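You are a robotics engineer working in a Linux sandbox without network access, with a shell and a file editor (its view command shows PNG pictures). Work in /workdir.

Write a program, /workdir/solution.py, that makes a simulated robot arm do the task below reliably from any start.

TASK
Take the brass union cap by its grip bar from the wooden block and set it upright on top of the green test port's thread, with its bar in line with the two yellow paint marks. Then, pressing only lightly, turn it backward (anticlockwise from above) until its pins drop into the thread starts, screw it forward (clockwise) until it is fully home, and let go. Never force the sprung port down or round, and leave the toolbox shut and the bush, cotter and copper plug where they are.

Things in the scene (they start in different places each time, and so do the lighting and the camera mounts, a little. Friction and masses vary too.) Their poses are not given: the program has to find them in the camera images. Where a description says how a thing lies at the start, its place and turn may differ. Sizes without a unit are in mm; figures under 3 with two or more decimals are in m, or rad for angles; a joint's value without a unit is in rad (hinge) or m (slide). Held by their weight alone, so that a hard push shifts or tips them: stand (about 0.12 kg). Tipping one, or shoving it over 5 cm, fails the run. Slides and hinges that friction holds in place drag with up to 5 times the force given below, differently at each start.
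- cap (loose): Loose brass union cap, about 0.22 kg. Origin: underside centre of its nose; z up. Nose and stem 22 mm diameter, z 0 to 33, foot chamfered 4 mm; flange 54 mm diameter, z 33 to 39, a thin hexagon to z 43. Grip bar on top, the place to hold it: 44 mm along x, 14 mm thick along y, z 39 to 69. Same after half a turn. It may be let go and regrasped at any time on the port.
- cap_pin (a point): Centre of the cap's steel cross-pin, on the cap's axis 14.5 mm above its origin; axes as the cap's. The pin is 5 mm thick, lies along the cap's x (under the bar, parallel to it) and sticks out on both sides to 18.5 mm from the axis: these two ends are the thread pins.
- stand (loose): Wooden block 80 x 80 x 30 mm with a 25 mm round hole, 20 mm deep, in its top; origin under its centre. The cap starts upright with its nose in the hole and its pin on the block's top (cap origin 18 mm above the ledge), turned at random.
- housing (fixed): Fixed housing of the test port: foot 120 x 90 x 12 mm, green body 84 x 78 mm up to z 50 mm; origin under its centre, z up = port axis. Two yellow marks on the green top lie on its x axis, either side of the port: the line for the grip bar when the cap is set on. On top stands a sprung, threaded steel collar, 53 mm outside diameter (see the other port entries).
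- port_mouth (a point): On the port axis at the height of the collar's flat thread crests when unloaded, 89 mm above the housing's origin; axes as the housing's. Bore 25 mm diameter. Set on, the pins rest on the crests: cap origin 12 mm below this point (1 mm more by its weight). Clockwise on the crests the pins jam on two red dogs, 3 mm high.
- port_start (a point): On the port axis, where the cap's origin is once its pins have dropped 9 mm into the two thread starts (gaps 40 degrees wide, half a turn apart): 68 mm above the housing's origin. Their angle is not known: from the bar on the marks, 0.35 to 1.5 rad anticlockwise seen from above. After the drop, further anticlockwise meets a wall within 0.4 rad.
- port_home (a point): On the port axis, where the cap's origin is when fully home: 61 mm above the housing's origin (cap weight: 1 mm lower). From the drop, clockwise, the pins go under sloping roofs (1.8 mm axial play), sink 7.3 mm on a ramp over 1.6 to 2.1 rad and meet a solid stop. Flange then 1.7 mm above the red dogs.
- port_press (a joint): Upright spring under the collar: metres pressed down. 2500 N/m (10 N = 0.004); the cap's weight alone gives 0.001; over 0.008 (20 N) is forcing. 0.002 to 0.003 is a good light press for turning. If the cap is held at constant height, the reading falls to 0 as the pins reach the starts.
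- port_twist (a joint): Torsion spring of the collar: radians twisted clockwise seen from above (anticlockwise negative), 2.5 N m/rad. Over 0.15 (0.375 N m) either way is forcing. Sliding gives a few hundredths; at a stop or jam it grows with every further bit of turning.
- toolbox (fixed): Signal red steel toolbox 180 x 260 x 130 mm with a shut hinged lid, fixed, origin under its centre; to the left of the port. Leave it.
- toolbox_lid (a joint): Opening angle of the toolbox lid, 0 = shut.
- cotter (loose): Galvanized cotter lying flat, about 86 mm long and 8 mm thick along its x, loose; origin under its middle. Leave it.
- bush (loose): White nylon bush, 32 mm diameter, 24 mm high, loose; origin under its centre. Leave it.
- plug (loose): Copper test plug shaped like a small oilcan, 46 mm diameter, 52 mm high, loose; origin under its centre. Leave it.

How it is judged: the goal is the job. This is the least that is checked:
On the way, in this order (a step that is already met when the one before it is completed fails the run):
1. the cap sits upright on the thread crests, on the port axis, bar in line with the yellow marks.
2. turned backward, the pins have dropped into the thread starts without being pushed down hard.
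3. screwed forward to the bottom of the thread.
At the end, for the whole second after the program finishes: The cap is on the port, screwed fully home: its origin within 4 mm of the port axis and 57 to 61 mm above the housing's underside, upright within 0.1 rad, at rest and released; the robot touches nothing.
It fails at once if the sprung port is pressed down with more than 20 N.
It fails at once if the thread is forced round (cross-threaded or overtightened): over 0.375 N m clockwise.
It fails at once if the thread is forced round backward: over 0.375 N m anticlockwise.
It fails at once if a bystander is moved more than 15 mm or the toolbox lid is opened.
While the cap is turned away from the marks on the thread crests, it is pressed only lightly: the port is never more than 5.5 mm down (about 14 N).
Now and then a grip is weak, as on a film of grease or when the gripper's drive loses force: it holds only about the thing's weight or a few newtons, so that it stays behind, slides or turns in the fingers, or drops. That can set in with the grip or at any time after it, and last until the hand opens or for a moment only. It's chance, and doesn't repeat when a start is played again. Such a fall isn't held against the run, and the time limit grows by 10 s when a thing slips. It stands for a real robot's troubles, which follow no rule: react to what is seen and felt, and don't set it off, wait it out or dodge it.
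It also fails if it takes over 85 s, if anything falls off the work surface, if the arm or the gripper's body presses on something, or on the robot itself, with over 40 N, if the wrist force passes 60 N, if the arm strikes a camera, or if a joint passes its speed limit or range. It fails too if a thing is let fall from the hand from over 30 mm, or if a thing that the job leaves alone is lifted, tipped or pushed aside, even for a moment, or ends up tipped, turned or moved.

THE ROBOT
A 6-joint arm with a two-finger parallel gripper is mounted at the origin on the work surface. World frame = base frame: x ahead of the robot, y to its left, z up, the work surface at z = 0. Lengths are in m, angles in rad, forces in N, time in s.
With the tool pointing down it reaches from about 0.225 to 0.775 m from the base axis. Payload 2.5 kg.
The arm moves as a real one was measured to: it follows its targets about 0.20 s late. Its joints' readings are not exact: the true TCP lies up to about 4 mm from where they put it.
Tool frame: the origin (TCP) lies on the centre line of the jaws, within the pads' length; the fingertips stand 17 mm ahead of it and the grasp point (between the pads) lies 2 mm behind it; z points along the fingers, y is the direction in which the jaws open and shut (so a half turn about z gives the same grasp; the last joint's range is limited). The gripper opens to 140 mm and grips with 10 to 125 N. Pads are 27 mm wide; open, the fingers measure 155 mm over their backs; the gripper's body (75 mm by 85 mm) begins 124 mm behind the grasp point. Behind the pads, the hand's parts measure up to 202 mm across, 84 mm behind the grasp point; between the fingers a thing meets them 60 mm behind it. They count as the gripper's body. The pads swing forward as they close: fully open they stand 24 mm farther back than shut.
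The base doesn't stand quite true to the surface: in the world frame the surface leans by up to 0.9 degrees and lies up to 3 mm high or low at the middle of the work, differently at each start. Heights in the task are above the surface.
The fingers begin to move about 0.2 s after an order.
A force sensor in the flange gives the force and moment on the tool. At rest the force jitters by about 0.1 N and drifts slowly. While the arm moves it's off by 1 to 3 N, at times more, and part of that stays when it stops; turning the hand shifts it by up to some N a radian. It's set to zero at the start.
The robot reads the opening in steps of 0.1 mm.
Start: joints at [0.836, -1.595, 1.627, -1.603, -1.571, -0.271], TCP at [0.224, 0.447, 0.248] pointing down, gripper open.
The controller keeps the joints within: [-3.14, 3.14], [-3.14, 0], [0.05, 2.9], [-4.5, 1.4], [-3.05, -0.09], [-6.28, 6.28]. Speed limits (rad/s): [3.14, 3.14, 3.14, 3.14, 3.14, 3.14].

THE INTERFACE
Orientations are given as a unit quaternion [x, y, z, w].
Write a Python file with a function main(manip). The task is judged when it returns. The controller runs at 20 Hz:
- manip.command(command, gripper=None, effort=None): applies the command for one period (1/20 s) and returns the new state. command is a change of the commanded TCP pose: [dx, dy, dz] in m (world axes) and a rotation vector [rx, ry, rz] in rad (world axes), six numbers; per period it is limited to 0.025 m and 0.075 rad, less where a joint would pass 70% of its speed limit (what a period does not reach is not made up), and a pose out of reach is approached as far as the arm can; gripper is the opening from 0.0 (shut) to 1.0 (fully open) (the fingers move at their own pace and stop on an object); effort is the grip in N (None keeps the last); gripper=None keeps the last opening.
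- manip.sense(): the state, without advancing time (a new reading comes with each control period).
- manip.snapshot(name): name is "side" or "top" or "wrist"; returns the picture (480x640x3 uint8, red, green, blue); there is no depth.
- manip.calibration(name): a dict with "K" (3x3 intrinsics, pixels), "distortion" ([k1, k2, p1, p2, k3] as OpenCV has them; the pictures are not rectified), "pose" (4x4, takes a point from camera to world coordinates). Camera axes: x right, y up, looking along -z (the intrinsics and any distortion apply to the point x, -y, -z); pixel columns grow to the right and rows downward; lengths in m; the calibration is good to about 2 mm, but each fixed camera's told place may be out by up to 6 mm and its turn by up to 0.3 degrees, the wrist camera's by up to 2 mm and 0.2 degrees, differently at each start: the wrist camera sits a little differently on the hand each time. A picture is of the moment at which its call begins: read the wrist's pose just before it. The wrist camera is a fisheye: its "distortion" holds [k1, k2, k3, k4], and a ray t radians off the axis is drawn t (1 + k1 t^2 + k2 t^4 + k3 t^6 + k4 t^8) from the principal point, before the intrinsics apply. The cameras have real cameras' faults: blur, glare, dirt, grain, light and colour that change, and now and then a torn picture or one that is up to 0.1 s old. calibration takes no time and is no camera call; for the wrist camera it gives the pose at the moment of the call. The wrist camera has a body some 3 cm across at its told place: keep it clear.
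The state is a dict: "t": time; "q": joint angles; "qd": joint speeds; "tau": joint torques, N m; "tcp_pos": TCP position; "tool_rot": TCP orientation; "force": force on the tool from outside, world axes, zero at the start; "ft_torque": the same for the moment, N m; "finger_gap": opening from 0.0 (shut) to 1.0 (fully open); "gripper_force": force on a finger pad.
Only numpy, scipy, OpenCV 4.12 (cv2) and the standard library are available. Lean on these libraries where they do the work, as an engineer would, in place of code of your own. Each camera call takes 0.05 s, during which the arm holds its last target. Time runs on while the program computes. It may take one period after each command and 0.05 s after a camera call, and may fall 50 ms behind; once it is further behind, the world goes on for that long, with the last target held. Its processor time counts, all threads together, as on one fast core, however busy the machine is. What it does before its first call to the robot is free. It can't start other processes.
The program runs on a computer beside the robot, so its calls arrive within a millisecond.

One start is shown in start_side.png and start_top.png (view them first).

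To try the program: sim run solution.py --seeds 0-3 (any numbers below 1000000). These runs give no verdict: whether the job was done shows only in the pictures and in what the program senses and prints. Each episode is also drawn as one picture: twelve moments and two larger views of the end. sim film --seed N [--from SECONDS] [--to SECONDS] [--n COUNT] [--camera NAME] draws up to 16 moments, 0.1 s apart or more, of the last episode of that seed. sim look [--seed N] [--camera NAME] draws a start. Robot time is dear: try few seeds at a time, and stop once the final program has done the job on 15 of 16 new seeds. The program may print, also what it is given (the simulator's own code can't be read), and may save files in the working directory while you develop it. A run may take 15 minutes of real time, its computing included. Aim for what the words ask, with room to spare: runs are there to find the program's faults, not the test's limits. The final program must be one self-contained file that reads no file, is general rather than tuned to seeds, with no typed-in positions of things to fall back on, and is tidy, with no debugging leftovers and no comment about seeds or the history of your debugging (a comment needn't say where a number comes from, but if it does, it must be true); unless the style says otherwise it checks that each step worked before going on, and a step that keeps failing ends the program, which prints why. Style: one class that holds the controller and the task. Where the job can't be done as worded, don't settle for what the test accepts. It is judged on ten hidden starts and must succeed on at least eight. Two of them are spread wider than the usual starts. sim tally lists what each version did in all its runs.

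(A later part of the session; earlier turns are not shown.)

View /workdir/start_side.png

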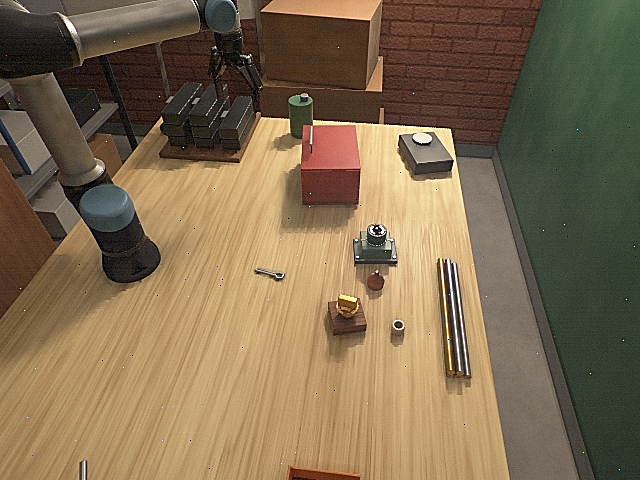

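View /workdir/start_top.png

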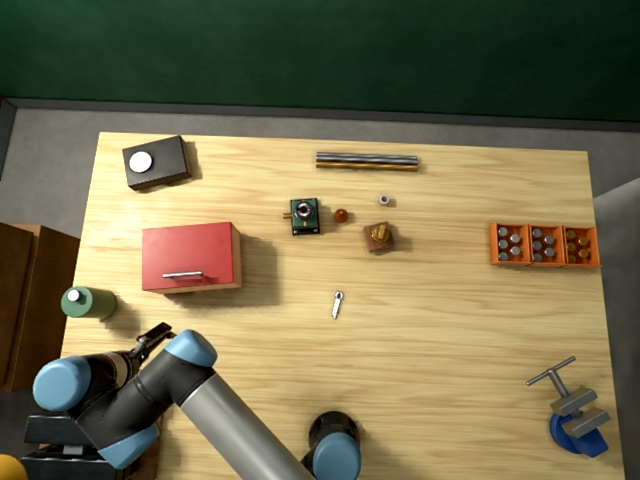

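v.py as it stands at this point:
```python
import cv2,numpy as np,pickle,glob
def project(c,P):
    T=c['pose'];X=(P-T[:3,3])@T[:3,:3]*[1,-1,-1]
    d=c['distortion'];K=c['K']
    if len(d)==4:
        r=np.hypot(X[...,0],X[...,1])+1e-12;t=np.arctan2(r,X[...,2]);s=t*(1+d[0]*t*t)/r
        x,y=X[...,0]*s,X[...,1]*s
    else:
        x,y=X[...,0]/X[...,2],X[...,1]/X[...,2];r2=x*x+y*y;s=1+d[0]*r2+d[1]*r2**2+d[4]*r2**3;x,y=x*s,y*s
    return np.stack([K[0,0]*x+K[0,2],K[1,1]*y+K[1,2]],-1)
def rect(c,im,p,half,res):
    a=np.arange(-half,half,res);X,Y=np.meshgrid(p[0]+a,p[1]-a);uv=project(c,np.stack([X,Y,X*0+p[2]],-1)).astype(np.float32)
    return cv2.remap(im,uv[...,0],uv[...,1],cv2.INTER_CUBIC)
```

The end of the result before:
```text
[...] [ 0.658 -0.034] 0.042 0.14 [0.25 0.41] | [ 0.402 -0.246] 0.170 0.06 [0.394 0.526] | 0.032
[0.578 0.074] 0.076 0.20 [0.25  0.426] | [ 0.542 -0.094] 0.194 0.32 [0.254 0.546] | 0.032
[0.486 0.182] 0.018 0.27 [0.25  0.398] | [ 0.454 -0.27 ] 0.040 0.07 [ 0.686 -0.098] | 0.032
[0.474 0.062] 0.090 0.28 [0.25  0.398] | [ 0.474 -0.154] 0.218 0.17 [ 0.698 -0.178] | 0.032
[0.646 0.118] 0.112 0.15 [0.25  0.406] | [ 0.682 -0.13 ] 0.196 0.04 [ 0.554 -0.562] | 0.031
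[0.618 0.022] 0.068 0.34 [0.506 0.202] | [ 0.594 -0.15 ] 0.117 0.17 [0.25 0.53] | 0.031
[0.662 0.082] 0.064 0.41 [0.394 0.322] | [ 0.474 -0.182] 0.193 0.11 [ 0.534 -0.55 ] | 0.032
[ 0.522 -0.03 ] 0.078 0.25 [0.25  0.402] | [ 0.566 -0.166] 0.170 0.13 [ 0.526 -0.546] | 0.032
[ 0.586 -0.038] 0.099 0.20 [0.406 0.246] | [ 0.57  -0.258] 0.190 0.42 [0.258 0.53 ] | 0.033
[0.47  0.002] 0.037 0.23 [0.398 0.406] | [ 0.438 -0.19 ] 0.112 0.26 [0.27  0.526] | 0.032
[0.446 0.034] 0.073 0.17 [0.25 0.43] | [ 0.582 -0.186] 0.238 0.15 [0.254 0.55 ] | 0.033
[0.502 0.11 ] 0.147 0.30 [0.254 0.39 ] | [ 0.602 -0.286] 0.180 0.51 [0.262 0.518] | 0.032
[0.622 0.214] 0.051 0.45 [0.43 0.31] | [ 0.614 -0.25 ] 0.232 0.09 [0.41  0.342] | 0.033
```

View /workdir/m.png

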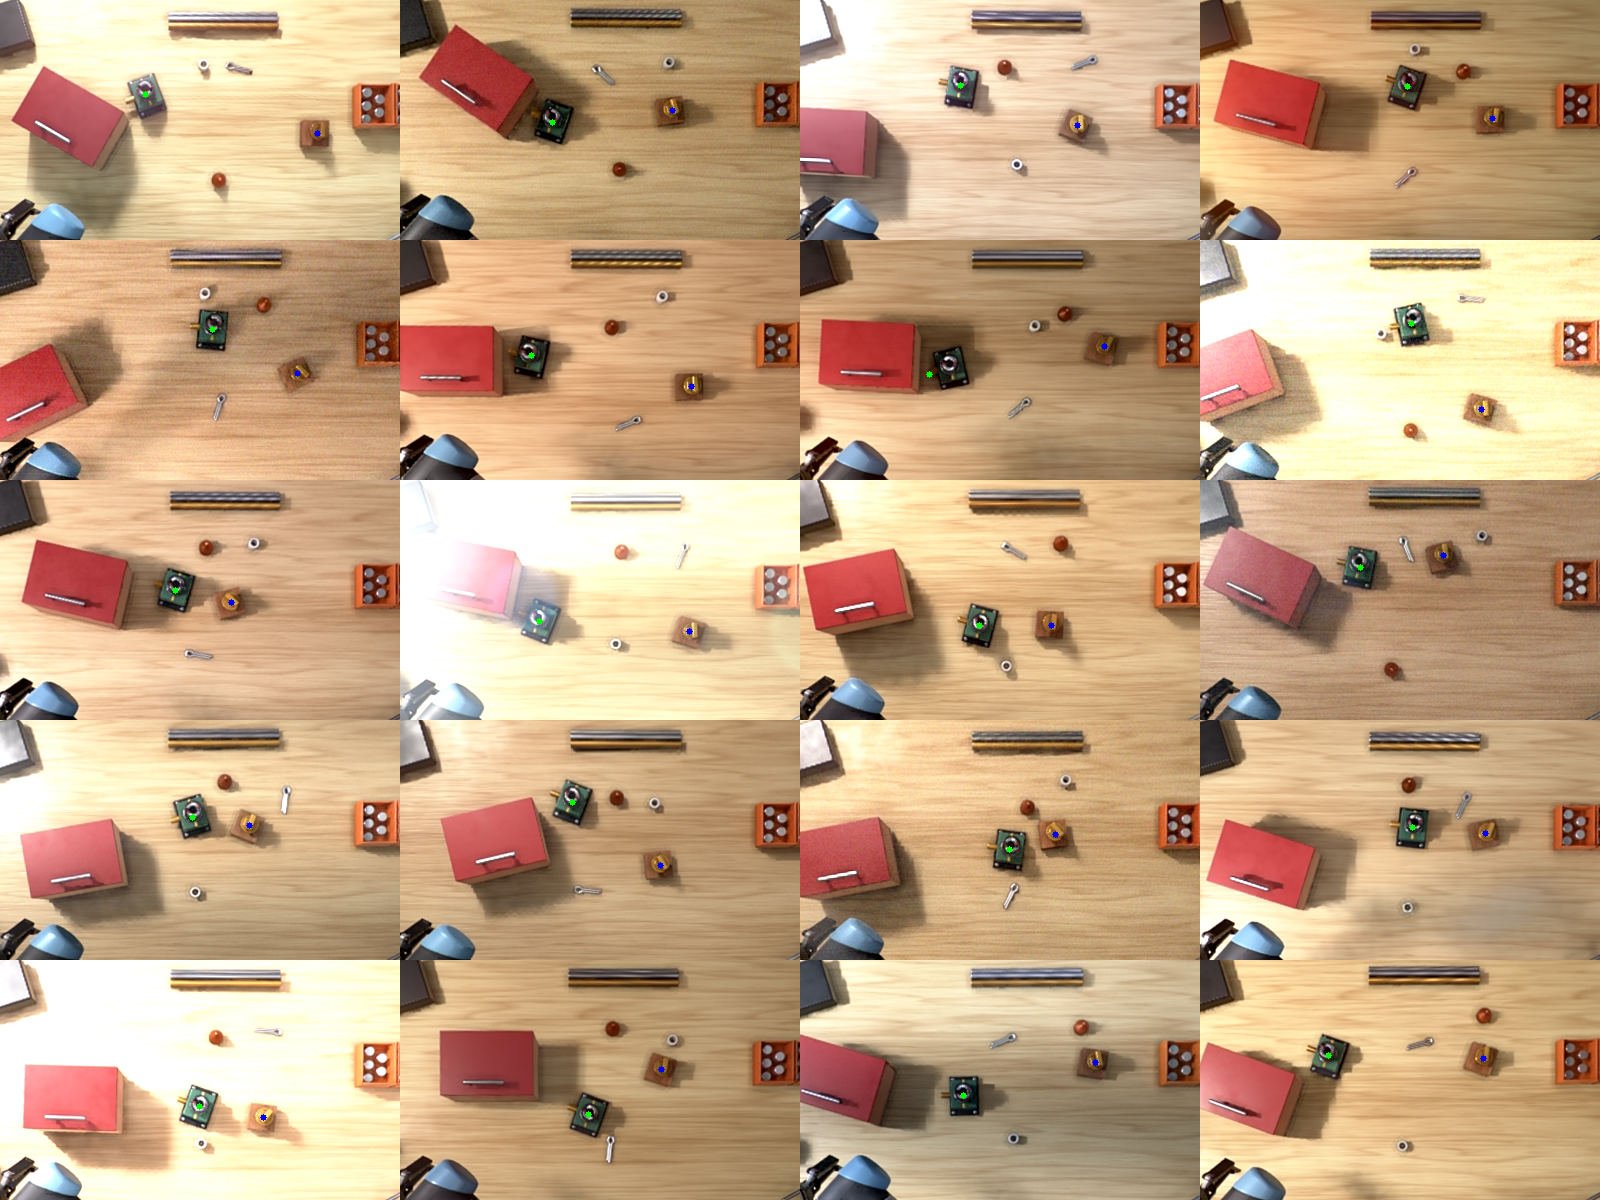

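```bash
cd /workdir; cat > co.py <<'E'
from v import *
import time
def disc(r0,r1,res):
    n=int(r1/res)+1;a=np.arange(-n,n+1)*res;r=np.hypot(*np.meshgrid(a,a));k=((r>=r0)&(r<=r1)).astype(np.float32);return k/k.sum()
res=0.004
xs=np.arange(0.15,0.92,res);ys=np.arange(-0.65,0.65,res);X,Y=np.meshgrid(xs,ys)
reach=(np.hypot(X,Y)<0.79)&(X>0.25)
def maps(c,im):
    uv=project(c,np.stack([X,Y,X*0+0.05],-1)).astype(np.float32)
    I=cv2.remap(cv2.GaussianBlur(im,(0,0),0.7),uv[...,0],uv[...,1],cv2.INTER_LINEAR,borderMode=cv2.BORDER_REPLICATE)
    L=np.log(I+12.,dtype=np.float32);L-=np.median(L[reach],0)
    r,g,b=L.transpose(2,0,1)
    f=lambda a,r0,r1:cv2.filter2D(a,-1,disc(r0,r1,res))
    cs=lambda a,r0,r1,r2,r3:np.maximum(f(a,r0,r1)-f(a,r2,r3),0)
    green=np.clip(g-r-0.5*np.clip(b-g,0,None),0,None)
    port=cs(green,0.025,0.045,0.07,0.09)*cs(-r,0,0.05,0.07,0.09)*reach
    brass=np.clip(g-b-0.5*np.abs(r-g),0,None)
    cap=cs(brass,0,0.025,0.04,0.06)*cs(-g,0.025,0.042,0.06,0.08)*reach
    return np.sqrt(np.array([port,cap]))
def peaks(M):
    out=[]
    for s in M:
        s=s.copy();i=s.argmax();p=np.array([X.flat[i],Y.flat[i]]);v=s.flat[i];s[np.hypot(X-p[0],Y-p[1])<0.07]=0;j=s.argmax()
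        out.append((p,v,s.max()/v,np.array([X.flat[j],Y.flat[j]])))
    return out
if __name__=='__main__':
  np.set_printoptions(precision=3,suppress=True);I=[]
  for f in sorted(glob.glob('d/s_*')):
    D=pickle.load(open(f,'rb'));A=maps(*D['top']);B=maps(*D['side'])
    print(*[f'{p} {v:.2f} {r:.2f} |' for M in(A,B,(A+0.02)*(B+0.02)) for p,v,r,q in peaks(M)])
E
python3 co.py
cat > p2.py <<'E'
import numpy as np, pickle, time, cv2
from scipy.spatial.transform import Rotation as R
E
sed -n '/^def project/,/^def rect/p' v.py | head -n -1 >> p2.py; sed -n '/^def disc/,/^if __name/p' co.py | head -n -1 >> p2.py
cat >> p2.py <<'E'
def down(y): return R.from_euler('z',y)*R.from_euler('x',np.pi)
def main(m):
    np.set_printoptions(precision=4,suppress=True)
    s=m.sense(); P=s['tcp_pos'].copy(); Q=R.from_quat(s['tool_rot'])
    D=[];L=[]
    def snap(n):
        s=m.sense();c=m.calibration(n);im=m.snapshot(n);D.append((n,c,im,s));return c,im
    def go(p,y,g=None):
        nonlocal P,Q
        p=np.array(p);dp=p-P;dr=(down(y)*Q.inv()).as_rotvec()
        n=int(max(np.linalg.norm(dp)/0.022,np.linalg.norm(dr)/0.07,4)*1.5)
        u=np.linspace(0,1,n+1);u=3*u*u-2*u**3
        for w in np.diff(u):
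            s=m.command(np.r_[dp*w,dr*w],g);P=P+dp*w;L.append((P,s))
        Q=down(y)
        for i in range(10): s=m.command(np.zeros(6));L.append((P,s))
    A=maps(*snap('top'));B=maps(*snap('side'));port,cap=[o[0] for o in peaks((A+0.02)*(B+0.02))]
    go([*port,0.25],1.57)
    for p,z,ys in((port,0.17,(1.57,0,-1.57)),(cap,0.13,(-1.57,0,1.57))):
      if p is cap: go([*p,0.17],-1.57)
      for y in ys:
        go([*p,z],y,0.6);snap('wrist')
    pickle.dump((D,L),open('d/b_%d.pkl'%(time.time()*1000),'wb'))
E
```

```text
[0.602 0.154] 0.07 0.62 | [ 0.51  -0.354] 0.35 0.15 | [0.638 0.118] 0.39 0.62 | [ 0.514 -0.37 ] 0.28 0.44 | [0.63  0.158] 0.02 0.36 | [ 0.514 -0.358] 0.09 0.03 |
[0.546 0.142] 0.54 0.63 | [ 0.578 -0.218] 0.47 0.45 | [0.554 0.106] 0.27 0.20 | [ 0.586 -0.218] 0.29 0.83 | [0.55  0.126] 0.11 0.09 | [ 0.582 -0.218] 0.14 0.14 |
[0.654 0.118] 0.29 0.60 | [ 0.534 -0.234] 0.41 0.13 | [0.65 0.09] 0.27 0.07 | [ 0.538 -0.238] 0.35 0.18 | [0.654 0.114] 0.08 0.07 | [ 0.534 -0.234] 0.15 0.02 |
[ 0.65  -0.022] 0.27 0.22 | [ 0.554 -0.278] 0.50 0.85 | [ 0.654 -0.03 ] 0.06 0.44 | [0.366 0.646] 0.36 0.79 | [ 0.654 -0.022] 0.02 0.15 | [ 0.558 -0.282] 0.15 0.41 |
[ 0.642 -0.038] 0.54 0.32 | [ 0.51  -0.294] 0.47 0.42 | [ 0.65  -0.054] 0.35 0.19 | [ 0.51 -0.29] 0.30 0.62 | [ 0.65  -0.042] 0.19 0.06 | [ 0.51  -0.294] 0.16 0.15 |
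[0.562 0.206] 0.43 0.50 | [ 0.47  -0.274] 0.54 0.38 | [ 0.462 -0.286] 0.05 0.95 | [ 0.474 -0.278] 0.30 0.23 | [0.566 0.206] 0.03 0.16 | [ 0.47  -0.278] 0.17 0.06 |
[0.53 0.15] 0.42 0.31 | [ 0.59  -0.314] 0.50 0.54 | [0.538 0.11 ] 0.26 0.68 | [ 0.59  -0.314] 0.23 0.41 | [0.534 0.126] 0.06 0.09 | [ 0.59  -0.314] 0.13 0.09 |
[ 0.662 -0.034] 0.34 0.32 | [ 0.402 -0.246] 0.41 0.27 | [ 0.654 -0.058] 0.22 0.33 | [ 0.394 -0.246] 0.26 0.34 | [ 0.654 -0.042] 0.07 0.07 | [ 0.398 -0.246] 0.12 0.03 |
[0.586 0.074] 0.50 0.36 | [ 0.542 -0.094] 0.44 0.36 | [0.59  0.042] 0.19 0.31 | [ 0.546 -0.09 ] 0.08 0.33 | [0.59  0.066] 0.08 0.05 | [ 0.546 -0.09 ] 0.04 0.10 |
[0.49  0.178] 0.17 0.48 | [ 0.454 -0.27 ] 0.22 0.13 | [0.49  0.154] 0.09 0.55 | [ 0.462 -0.274] 0.18 0.17 | [0.494 0.17 ] 0.02 0.12 | [ 0.458 -0.274] 0.04 0.03 |
[0.474 0.062] 0.49 0.37 | [ 0.474 -0.154] 0.47 0.40 | [0.478 0.026] 0.39 0.62 | [ 0.478 -0.162] 0.27 0.30 | [0.478 0.054] 0.16 0.06 | [ 0.474 -0.158] 0.13 0.06 |
[0.65  0.122] 0.57 0.29 | [ 0.682 -0.13 ] 0.45 0.17 | [0.642 0.094] 0.25 0.24 | [ 0.674 -0.146] 0.28 0.68 | [0.646 0.114] 0.14 0.05 | [ 0.674 -0.138] 0.11 0.09 |
[0.622 0.022] 0.41 0.35 | [ 0.594 -0.15 ] 0.36 0.22 | [ 0.626 -0.018] 0.23 0.96 | [ 0.594 -0.162] 0.12 0.27 | [0.622 0.01 ] 0.07 0.07 | [ 0.594 -0.154] 0.05 0.08 |
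[0.666 0.082] 0.46 0.25 | [ 0.474 -0.182] 0.45 0.32 | [0.67  0.046] 0.41 0.38 | [ 0.478 -0.186] 0.30 0.35 | [0.67  0.074] 0.14 0.04 | [ 0.474 -0.186] 0.14 0.06 |
[ 0.522 -0.03 ] 0.47 0.39 | [ 0.566 -0.166] 0.42 0.22 | [ 0.534 -0.05 ] 0.37 0.21 | [ 0.566 -0.138] 0.18 0.65 | [ 0.53  -0.034] 0.16 0.05 | [ 0.574 -0.178] 0.06 0.08 |
[ 0.59  -0.038] 0.54 0.26 | [ 0.57  -0.258] 0.44 0.46 | [ 0.606 -0.062] 0.16 0.39 | [ 0.578 -0.266] 0.25 0.25 | [ 0.598 -0.046] 0.08 0.06 | [ 0.574 -0.266] 0.11 0.07 |
[0.47  0.002] 0.34 0.20 | [ 0.434 -0.19 ] 0.35 0.31 | [ 0.474 -0.01 ] 0.33 0.17 | [ 0.438 -0.19 ] 0.20 0.17 | [ 0.474 -0.002] 0.11 0.05 | [ 0.438 -0.19 ] 0.08 0.06 |
[0.446 0.034] 0.43 0.36 | [ 0.582 -0.186] 0.48 0.36 | [0.446 0.01 ] 0.20 0.20 | [ 0.59  -0.202] 0.26 0.86 | [0.446 0.026] 0.08 0.05 | [ 0.586 -0.194] 0.12 0.07 |
[0.506 0.11 ] 0.64 0.51 | [ 0.602 -0.286] 0.44 0.33 | [0.51  0.086] 0.18 0.33 | [ 0.606 -0.282] 0.30 0.74 | [0.506 0.102] 0.11 0.08 | [ 0.606 -0.286] 0.15 0.11 |
[0.622 0.214] 0.39 0.26 | [ 0.618 -0.25 ] 0.49 0.28 | [0.618 0.166] 0.27 0.57 | [ 0.606 -0.254] 0.21 0.71 | [0.618 0.19 ] 0.07 0.06 | [ 0.61  -0.254] 0.11 0.13 |
```

```bash
cd /workdir; sim run p2.py --seeds 1,6,7,8,9,11 | grep -v drawn; python3 -c "
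from v import *
rows=[]
for f in sorted(glob.glob('d/b_*')):
    D,L=pickle.load(open(f,'rb'));I=[]
    for k,d in enumerate(D[2:]):
        p=d[3]['tcp_pos'].copy();p[2]=0.089 if k<3 else 0.07
        i=rect(d[1],d[2],p,0.06,0.12/320)[:320,:320];I.append((255*np.clip(i/np.percentile(i,99),0,1)**0.8).astype('u1'))
    rows.append(np.hstack(I))
cv2.imwrite('m.png',np.vstack(rows)[...,::-1])"
```

View /workdir/m.png

```text
seed 1: ran (16.4 s)
  peaks (forces smoothed over 0.04 s; joint_speed as a share of its limit): {'wrist_N': 2.19, 'joint_speed': 0.44}
seed 6: ran (16.05 s)
  peaks (forces smoothed over 0.04 s; joint_speed as a share of its limit): {'wrist_N': 2.21, 'joint_speed': 0.44}
seed 7: ran (15.95 s)
  peaks (forces smoothed over 0.04 s; joint_speed as a share of its limit): {'wrist_N': 2.19, 'joint_speed': 0.44}
seed 8: ran (15.9 s)
  peaks (forces smoothed over 0.04 s; joint_speed as a share of its limit): {'wrist_N': 2.18, 'joint_speed': 0.44}
seed 9: ran (16.2 s)
  peaks (forces smoothed over 0.04 s; joint_speed as a share of its limit): {'wrist_N': 2.2, 'joint_speed': 0.44}
seed 11: ran (15.7 s)
  peaks (forces smoothed over 0.04 s; joint_speed as a share of its limit): {'wrist_N': 2.18, 'joint_speed': 0.45}
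6 run
```

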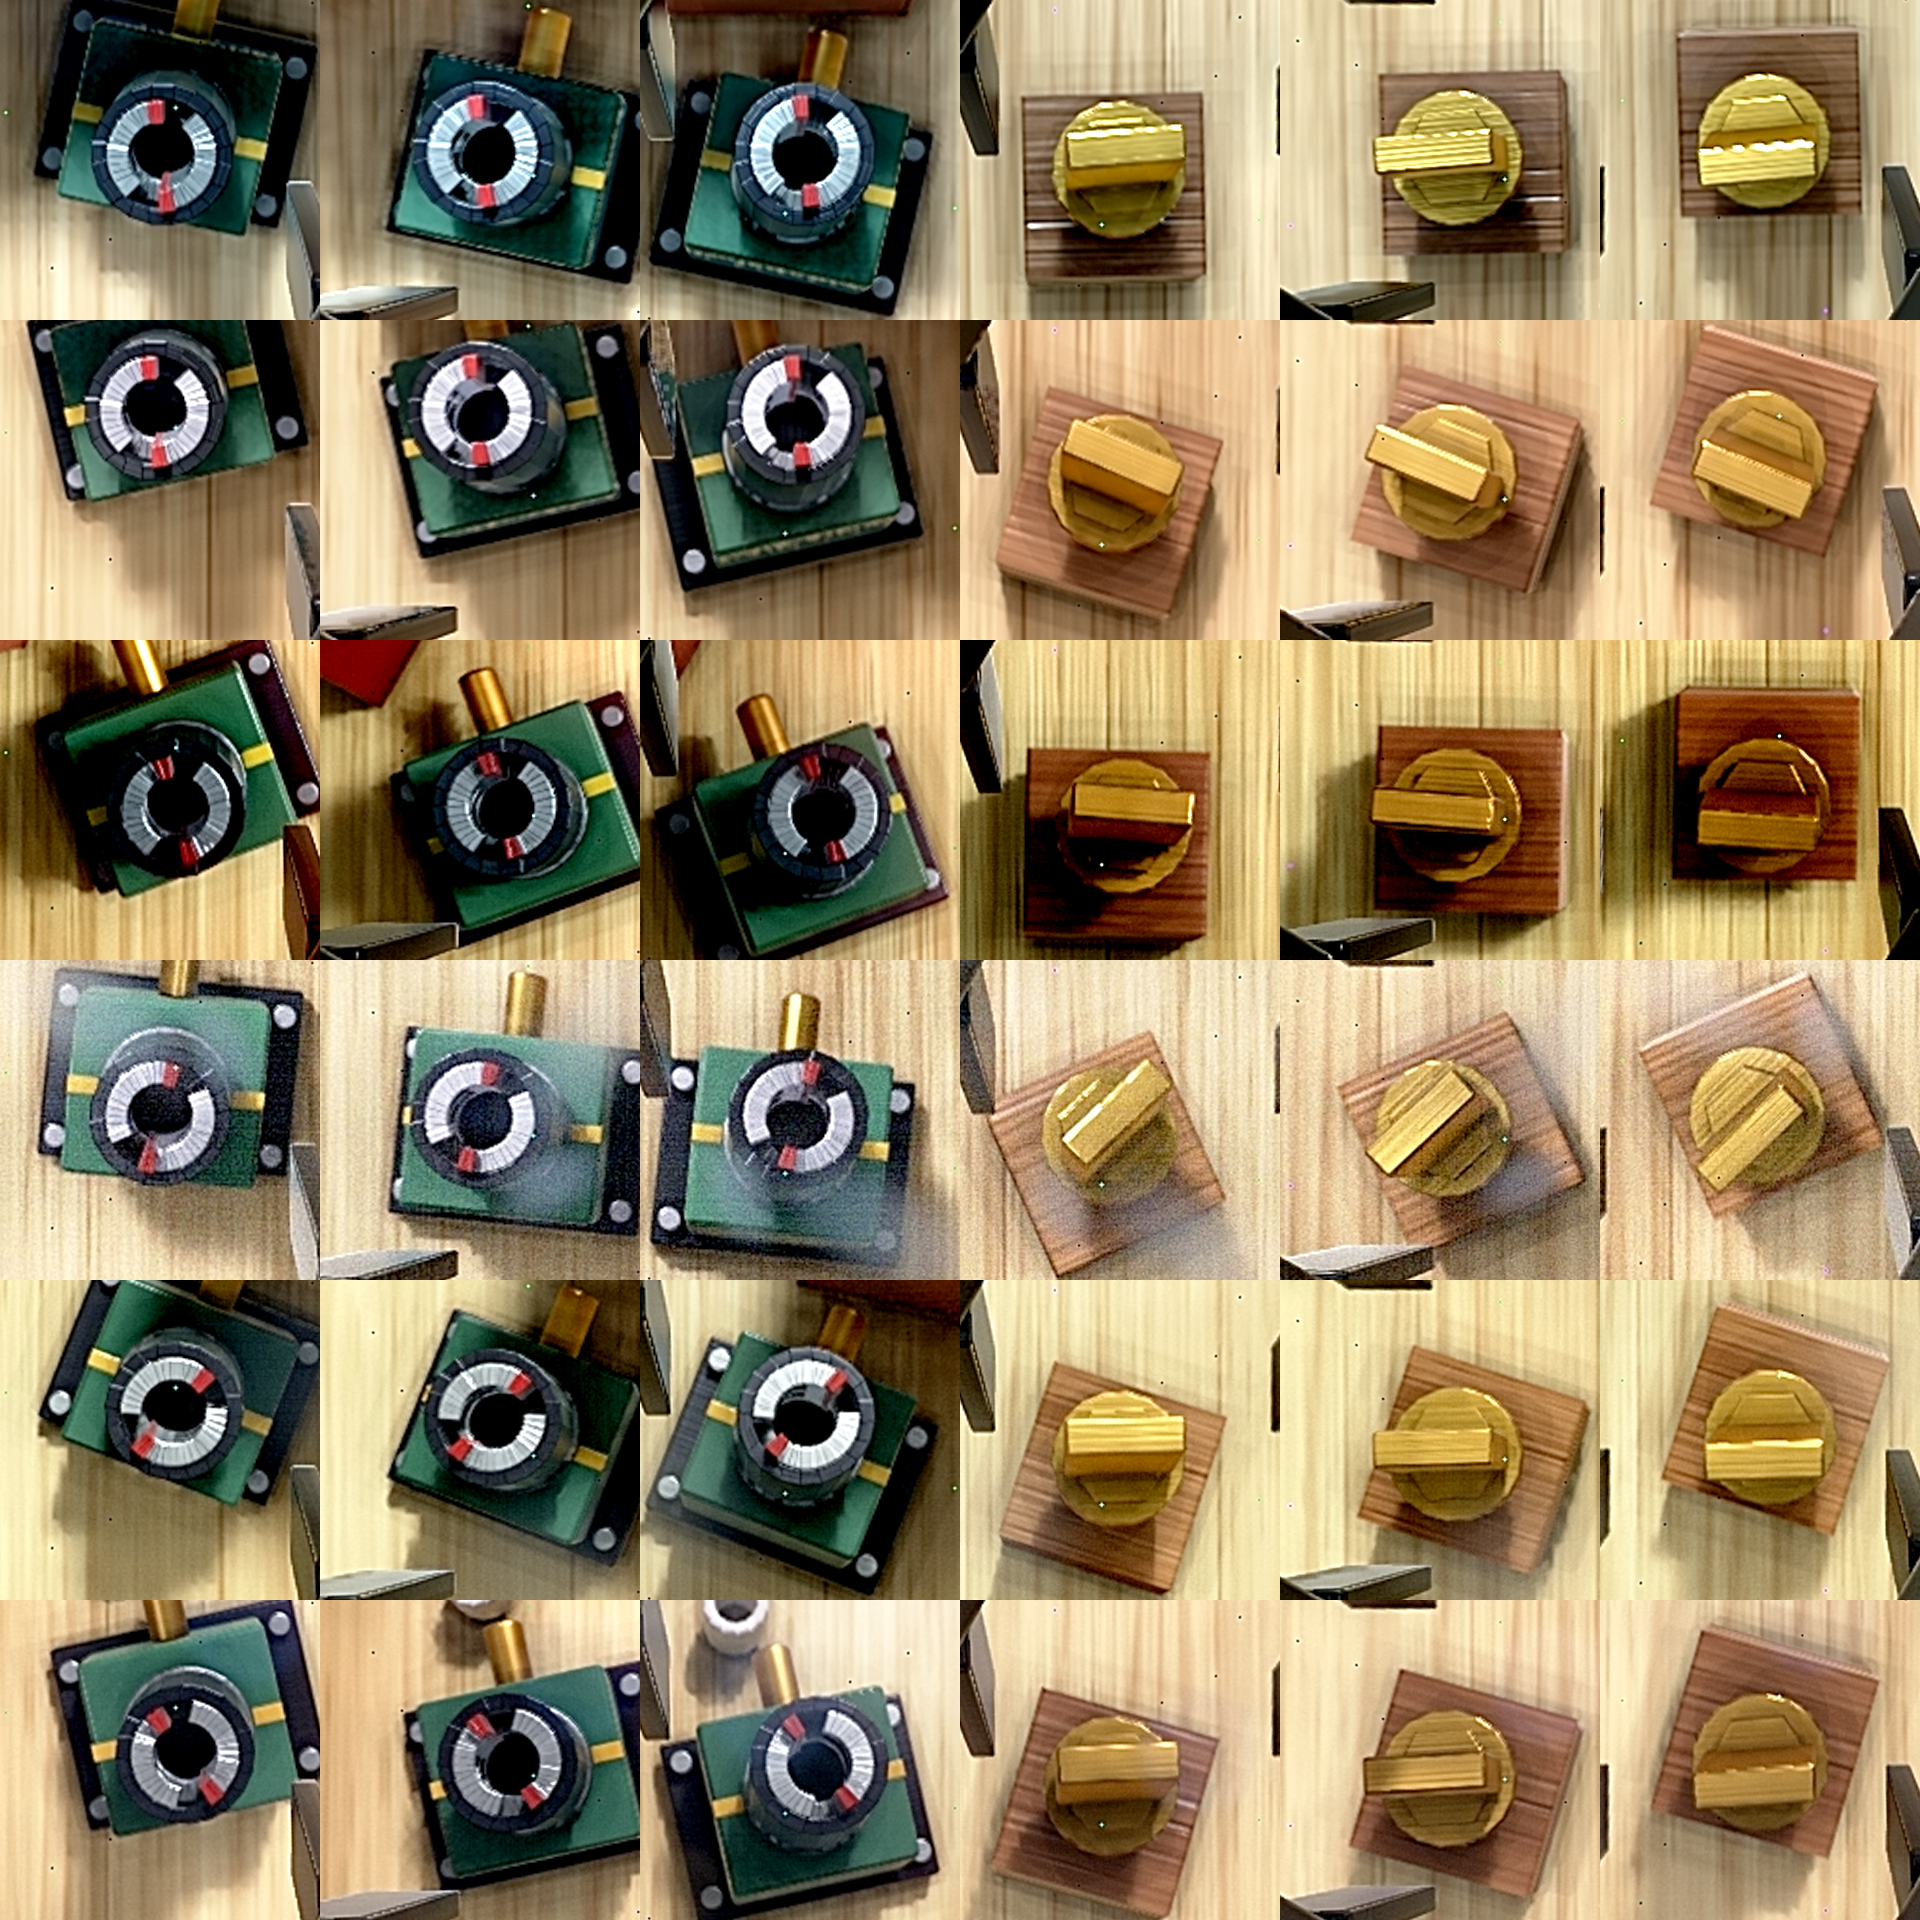

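```bash
cd /workdir; cat > fit.py <<'E'
from v import *
import time
from scipy.spatial.transform import Rotation as R
def circle(r,z,n=48):
    a=np.linspace(0,2*np.pi,n,endpoint=False);c,s=np.cos(a),np.sin(a)
    return np.c_[r*c,r*s,0*a+z,-s,c,0*a]
def line(p,q,n):
    p,q=np.array(p),np.array(q);u=(np.arange(n)+.5)/n;d=q-p
    return np.c_[p+u[:,None]*d,np.tile(d/np.linalg.norm(d),(n,1))]
def rectangle(a,b,z,step=0.002):
    C=[(a,b,z),(-a,b,z),(-a,-b,z),(a,-b,z)]
    return np.vstack([line(C[i],C[(i+1)%4],int(2*(a,b)[i%2]/step)) for i in range(4)])
def field(im,sig):
    f=cv2.GaussianBlur(np.sqrt(cv2.medianBlur(im,3).astype(np.float32)+4),(0,0),sig)
    f=f@np.array([[.58,1.4,.8],[.58,-1.4,.8],[.58,0,-1.6]],np.float32)
    gx=cv2.Sobel(f,-1,1,0,scale=1/8);gy=cv2.Sobel(f,-1,0,1,scale=1/8)
    xx,yy,xy=(gx*gx).sum(2),(gy*gy).sum(2),(gx*gy).sum(2)
    return np.dstack([yy-xx,-2*xy])/((xx+yy+0.01)**0.75)[...,None]
def place(M,poses):
    Rm=R.from_euler('ZYX',poses[:,3:]).as_matrix().transpose(0,2,1)
    return M[:,:3]@Rm+poses[:,None,:3],M[:,3:]@Rm
def score(c,F,M,poses):
    P,T=place(M,poses);uv=project(c,P);t=project(c,P+1e-3*T)-uv
    s=cv2.remap(F,uv.astype(np.float32),None,cv2.INTER_LINEAR)
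    a,b=t[...,0],t[...,1]
    return ((s[...,0]*(a*a-b*b)+s[...,1]*2*a*b)/(a*a+b*b)).mean(1)
def search(fn,pose,span,n):
    ax=[np.linspace(-s,s,k) if s else [0] for s,k in zip(span,np.broadcast_to(n,6))]
    C=pose+np.stack(np.meshgrid(*ax),-1).reshape(-1,6);s=fn(C);return C[s.argmax()],s.max()
def refine(fn,pose,span):
    span=np.array(span)
    for k in range(4): pose,s=search(fn,pose,span*0.45**k,5)
    return pose,s
RING=np.vstack([circle(0.0125,0,32),circle(0.0208,0)])
FL=circle(0.027,0.039,64);BAR=rectangle(0.022,0.007,0.069);CAP=np.vstack([FL,BAR])
def draw(c,im,M,pose):
    uv=project(c,place(M,pose[None])[0][0]);o=np.round(uv.mean(0)).astype(int)-64
    a=cv2.resize(im[o[1]:o[1]+128,o[0]:o[0]+128],None,fx=2.5,fy=2.5,interpolation=cv2.INTER_CUBIC)
    a=(255*np.clip(a/np.percentile(a,99),0,1)**0.8).astype('u1')
    for p in (uv-o+.5)*2.5-.5: cv2.circle(a,tuple(np.round(p*8).astype(int)),7,(255,0,255),-1,cv2.LINE_AA,3)
    return a
if __name__=='__main__':
  np.set_printoptions(precision=2,suppress=True,linewidth=200);rows=[]
  for f in sorted(glob.glob('d/b_*')):
    D,L=pickle.load(open(f,'rb'));I=[];print()
    for k,(n,c,im,s) in enumerate(D[2:]):
        t0=time.time();F=field(im,1.0);F2=field(im,1.6)
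        p=np.r_[s['tcp_pos'][:2],0.089 if k<3 else 0.018,0,0,0]
        if k<3:
            p,_=search(lambda C:score(c,F2,RING,C),p,[.04,.04,0,0,0,0],55)
            p,sc=refine(lambda C:score(c,F,RING,C),p,[.0015,.0015,0,0,0,0]);I.append(draw(c,im,RING,p))
            ex=[search(lambda r:np.array([score(c,F,circle(x[0],0),p[None])[0] for x in r]),np.r_[r0,0,0,0,0,0],[.002,0,0,0,0,0],41)[0][0]*1e3 for r0 in(.0125,.021,.0265)]
        else:
            p,_=search(lambda C:score(c,F2,FL,C),p,[.04,.04,0,0,0,0],55)
            p,_=search(lambda C:score(c,F2,CAP,C),p,[.002,.002,0,1.57,0,0],[3,3,1,61,1,1])
            p,sc=refine(lambda C:score(c,F,CAP,C),p,[.0015,.0015,0,0.06,0,0]);I.append(draw(c,im,CAP,p))
            ex=[(refine(lambda C:score(c,F,M,C),p,[.0015,.0015,0,0,0,0])[0]-p)[:2]*1e3 for M in(FL,BAR)]
        print(p[:3]*1e3,round(p[3],3),round(sc,2),np.array(ex).ravel(),round(time.time()-t0,2))
    rows.append(np.hstack(I))
    y=np.array([R.from_quat(s['tool_rot']).as_euler('ZYX')[0] for P,s in L]);W=np.array([np.r_[s['force'],s['ft_torque']] for P,s in L])
    A=np.c_[y*0+1,np.cos(y),np.sin(y)];co=np.linalg.lstsq(A,W,rcond=None)[0];r=W-A@co
    print(co*[1,1,1,100,100,100],r.std(0)*[1,1,1,100,100,100])
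  cv2.imwrite('m.png',np.vstack(rows)[...,::-1])
E
python3 fit.py
```

View /workdir/m.png

```text

[566.35 208.16  89.  ] 0.0 1.35 [12.3 20.6 26.3] 0.11
[566.68 209.23  89.  ] 0.0 1.5 [12.1 20.7 26.5] 0.09
[567.75 208.96  89.  ] 0.0 1.44 [12.3 20.7 26.2] 0.09
[ 470.59 -277.57   18.  ] 0.158 0.87 [ 0.07  0.   -0.27  0.  ] 0.08
[ 470.48 -276.04   18.  ] 0.144 0.77 [ 0.34  0.15 -0.25 -0.08] 0.08
[ 470.15 -273.57   18.  ] 0.082 0.94 [-1.09 -0.83  2.26  0.15] 0.08
[[-2.69 -1.28  0.16 -2.54  6.71 -3.72]
 [ 2.37 -1.89  0.28 -3.28 -5.07  0.66]
 [ 1.62  2.3  -0.05  5.53 -3.65  4.08]] [0.52 0.51 0.56 4.14 3.21 0.9 ]

[531.71 152.    89.  ] 0.0 1.46 [12.1 20.6 25.9] 0.09
[532.45 152.25  89.  ] 0.0 1.54 [11.9 20.7 26.2] 0.08
[532.45 151.18  89.  ] 0.0 1.4 [11.8 20.5 26. ] 0.08
[ 589.83 -310.01   18.  ] -0.416 0.75 [-1.23 -1.31  0.68  0.  ] 0.08
[ 590.49 -309.71   18.  ] -0.38 0.87 [-0.27  0.15  0.08 -0.08] 0.07
[ 589.11 -309.14   18.  ] -0.377 0.83 [-0.41 -0.47  0.    0.08] 0.08
[[  3.76   5.84   0.15   0.29   0.51   5.22]
 [ -6.39   0.63   0.2    1.53   1.75 -11.89]
 [ -0.84  -6.44  -0.11  -0.7   -0.11  -0.55]] [0.48 0.57 0.54 4.52 2.65 0.95]

[636.1  154.85  89.  ] 0.0 0.96 [11.8 20.5 25.7] 0.08
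[637.82 155.95  89.  ] 0.0 1.15 [12.1 20.5 25.7] 0.08
[638.63 153.96  89.  ] 0.0 1.13 [11.9 20.5 25.8] 0.09
[ 516.55 -363.67   18.  ] -0.149 0.68 [-0.19 -0.25  0.25  0.34] 0.09
[ 515.29 -362.79   18.  ] 0.013 0.7 [-0.08  0.34  1.58 -0.15] 0.08
[ 514.2  -363.86   18.  ] -0.08 0.73 [-0.14 -0.08  1.58  0.25] 0.08
[[-3.42  4.96  0.22  2.89  2.44 -9.2 ]
 [-2.45 -5.3   0.34 -2.25  1.39  5.84]
 [ 5.   -2.52 -0.05 -1.17 -2.95  7.76]] [0.49 0.54 0.6  3.93 2.98 0.87]

[649.75 -40.43  89.  ] 0.0 1.28 [11.9 20.6 26.5] 0.09
[649.73 -40.52  89.  ] 0.0 1.4 [12.1 20.6 26.2] 0.08
[649.05 -40.52  89.  ] 0.0 1.35 [12.1 20.8 25.8] 0.08
[ 510.47 -293.57   18.  ] 0.77 0.58 [ 0.34  1.01 -1.75 -1.67] 0.07
[ 505.96 -296.19   18.  ] 0.752 0.83 [ 0.25  0.07 -0.08 -0.15] 0.08
[ 506.62 -296.02   18.  ] 0.769 0.69 [ 0.83 -0.07 -0.42 -0.08] 0.09
[[ -2.08  -4.36   0.37 -12.57   7.    12.6 ]
 [  4.85   0.11   0.18  -0.11 -12.28   4.45]
 [ -0.38   5.01  -0.1   13.9    0.04 -16.94]] [0.5  0.52 0.53 4.67 3.16 0.97]

[499.01 180.77  89.  ] 0.0 1.3 [11.8 20.3 25.6] 0.08
[498.11 178.74  89.  ] 0.0 1.27 [11.5 20.3 25.7] 0.08
[496.4  179.76  89.  ] 0.0 1.32 [11.7 20.2 25.4] 0.08
[ 458.64 -277.64   18.  ] 0.024 0.75 [ 0.08  0.   -0.15  1.75] 0.08
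[ 460.78 -279.04   18.  ] 0.034 0.67 [-1.91  1.77  0.14 -0.08] 0.07
[ 460.36 -276.28   18.  ] 0.066 0.84 [ 0.   -0.34  0.    0.48] 0.07
[[ 0.33  2.32  0.39 -0.61  0.81  0.15]
 [-2.22 -0.79  0.15  1.35 -0.65  2.09]
 [ 0.68 -2.31 -0.01  1.1   0.2  -1.02]] [0.43 0.58 0.57 4.65 2.94 0.81]

[663.16 -40.25  89.  ] 0.0 1.14 [12.  20.5 26. ] 0.08
[663.87 -42.35  89.  ] 0.0 1.27 [11.8 20.6 25.9] 0.09
[661.14 -43.4   89.  ] 0.0 1.24 [11.8 20.4 25.9] 0.08
[ 395.63 -252.11   18.  ] 0.06 0.63 [0.  0.  0.  1.5] 0.08
[ 396.78 -251.36   18.  ] 0.113 0.87 [-0.15 -0.34  0.94  0.25] 0.08
[ 397.34 -250.19   18.  ] 0.075 0.75 [-0.41 -0.27  0.56  0.5 ] 0.07
[[-3.28  0.89 -0.05 -0.41 -1.7   3.7 ]
 [ 0.49 -3.41  0.2   3.82  1.78  3.4 ]
 [ 3.3   0.68  0.08 -0.82  1.91 -6.  ]] [0.5  0.52 0.55 3.37 3.87 0.91]
```

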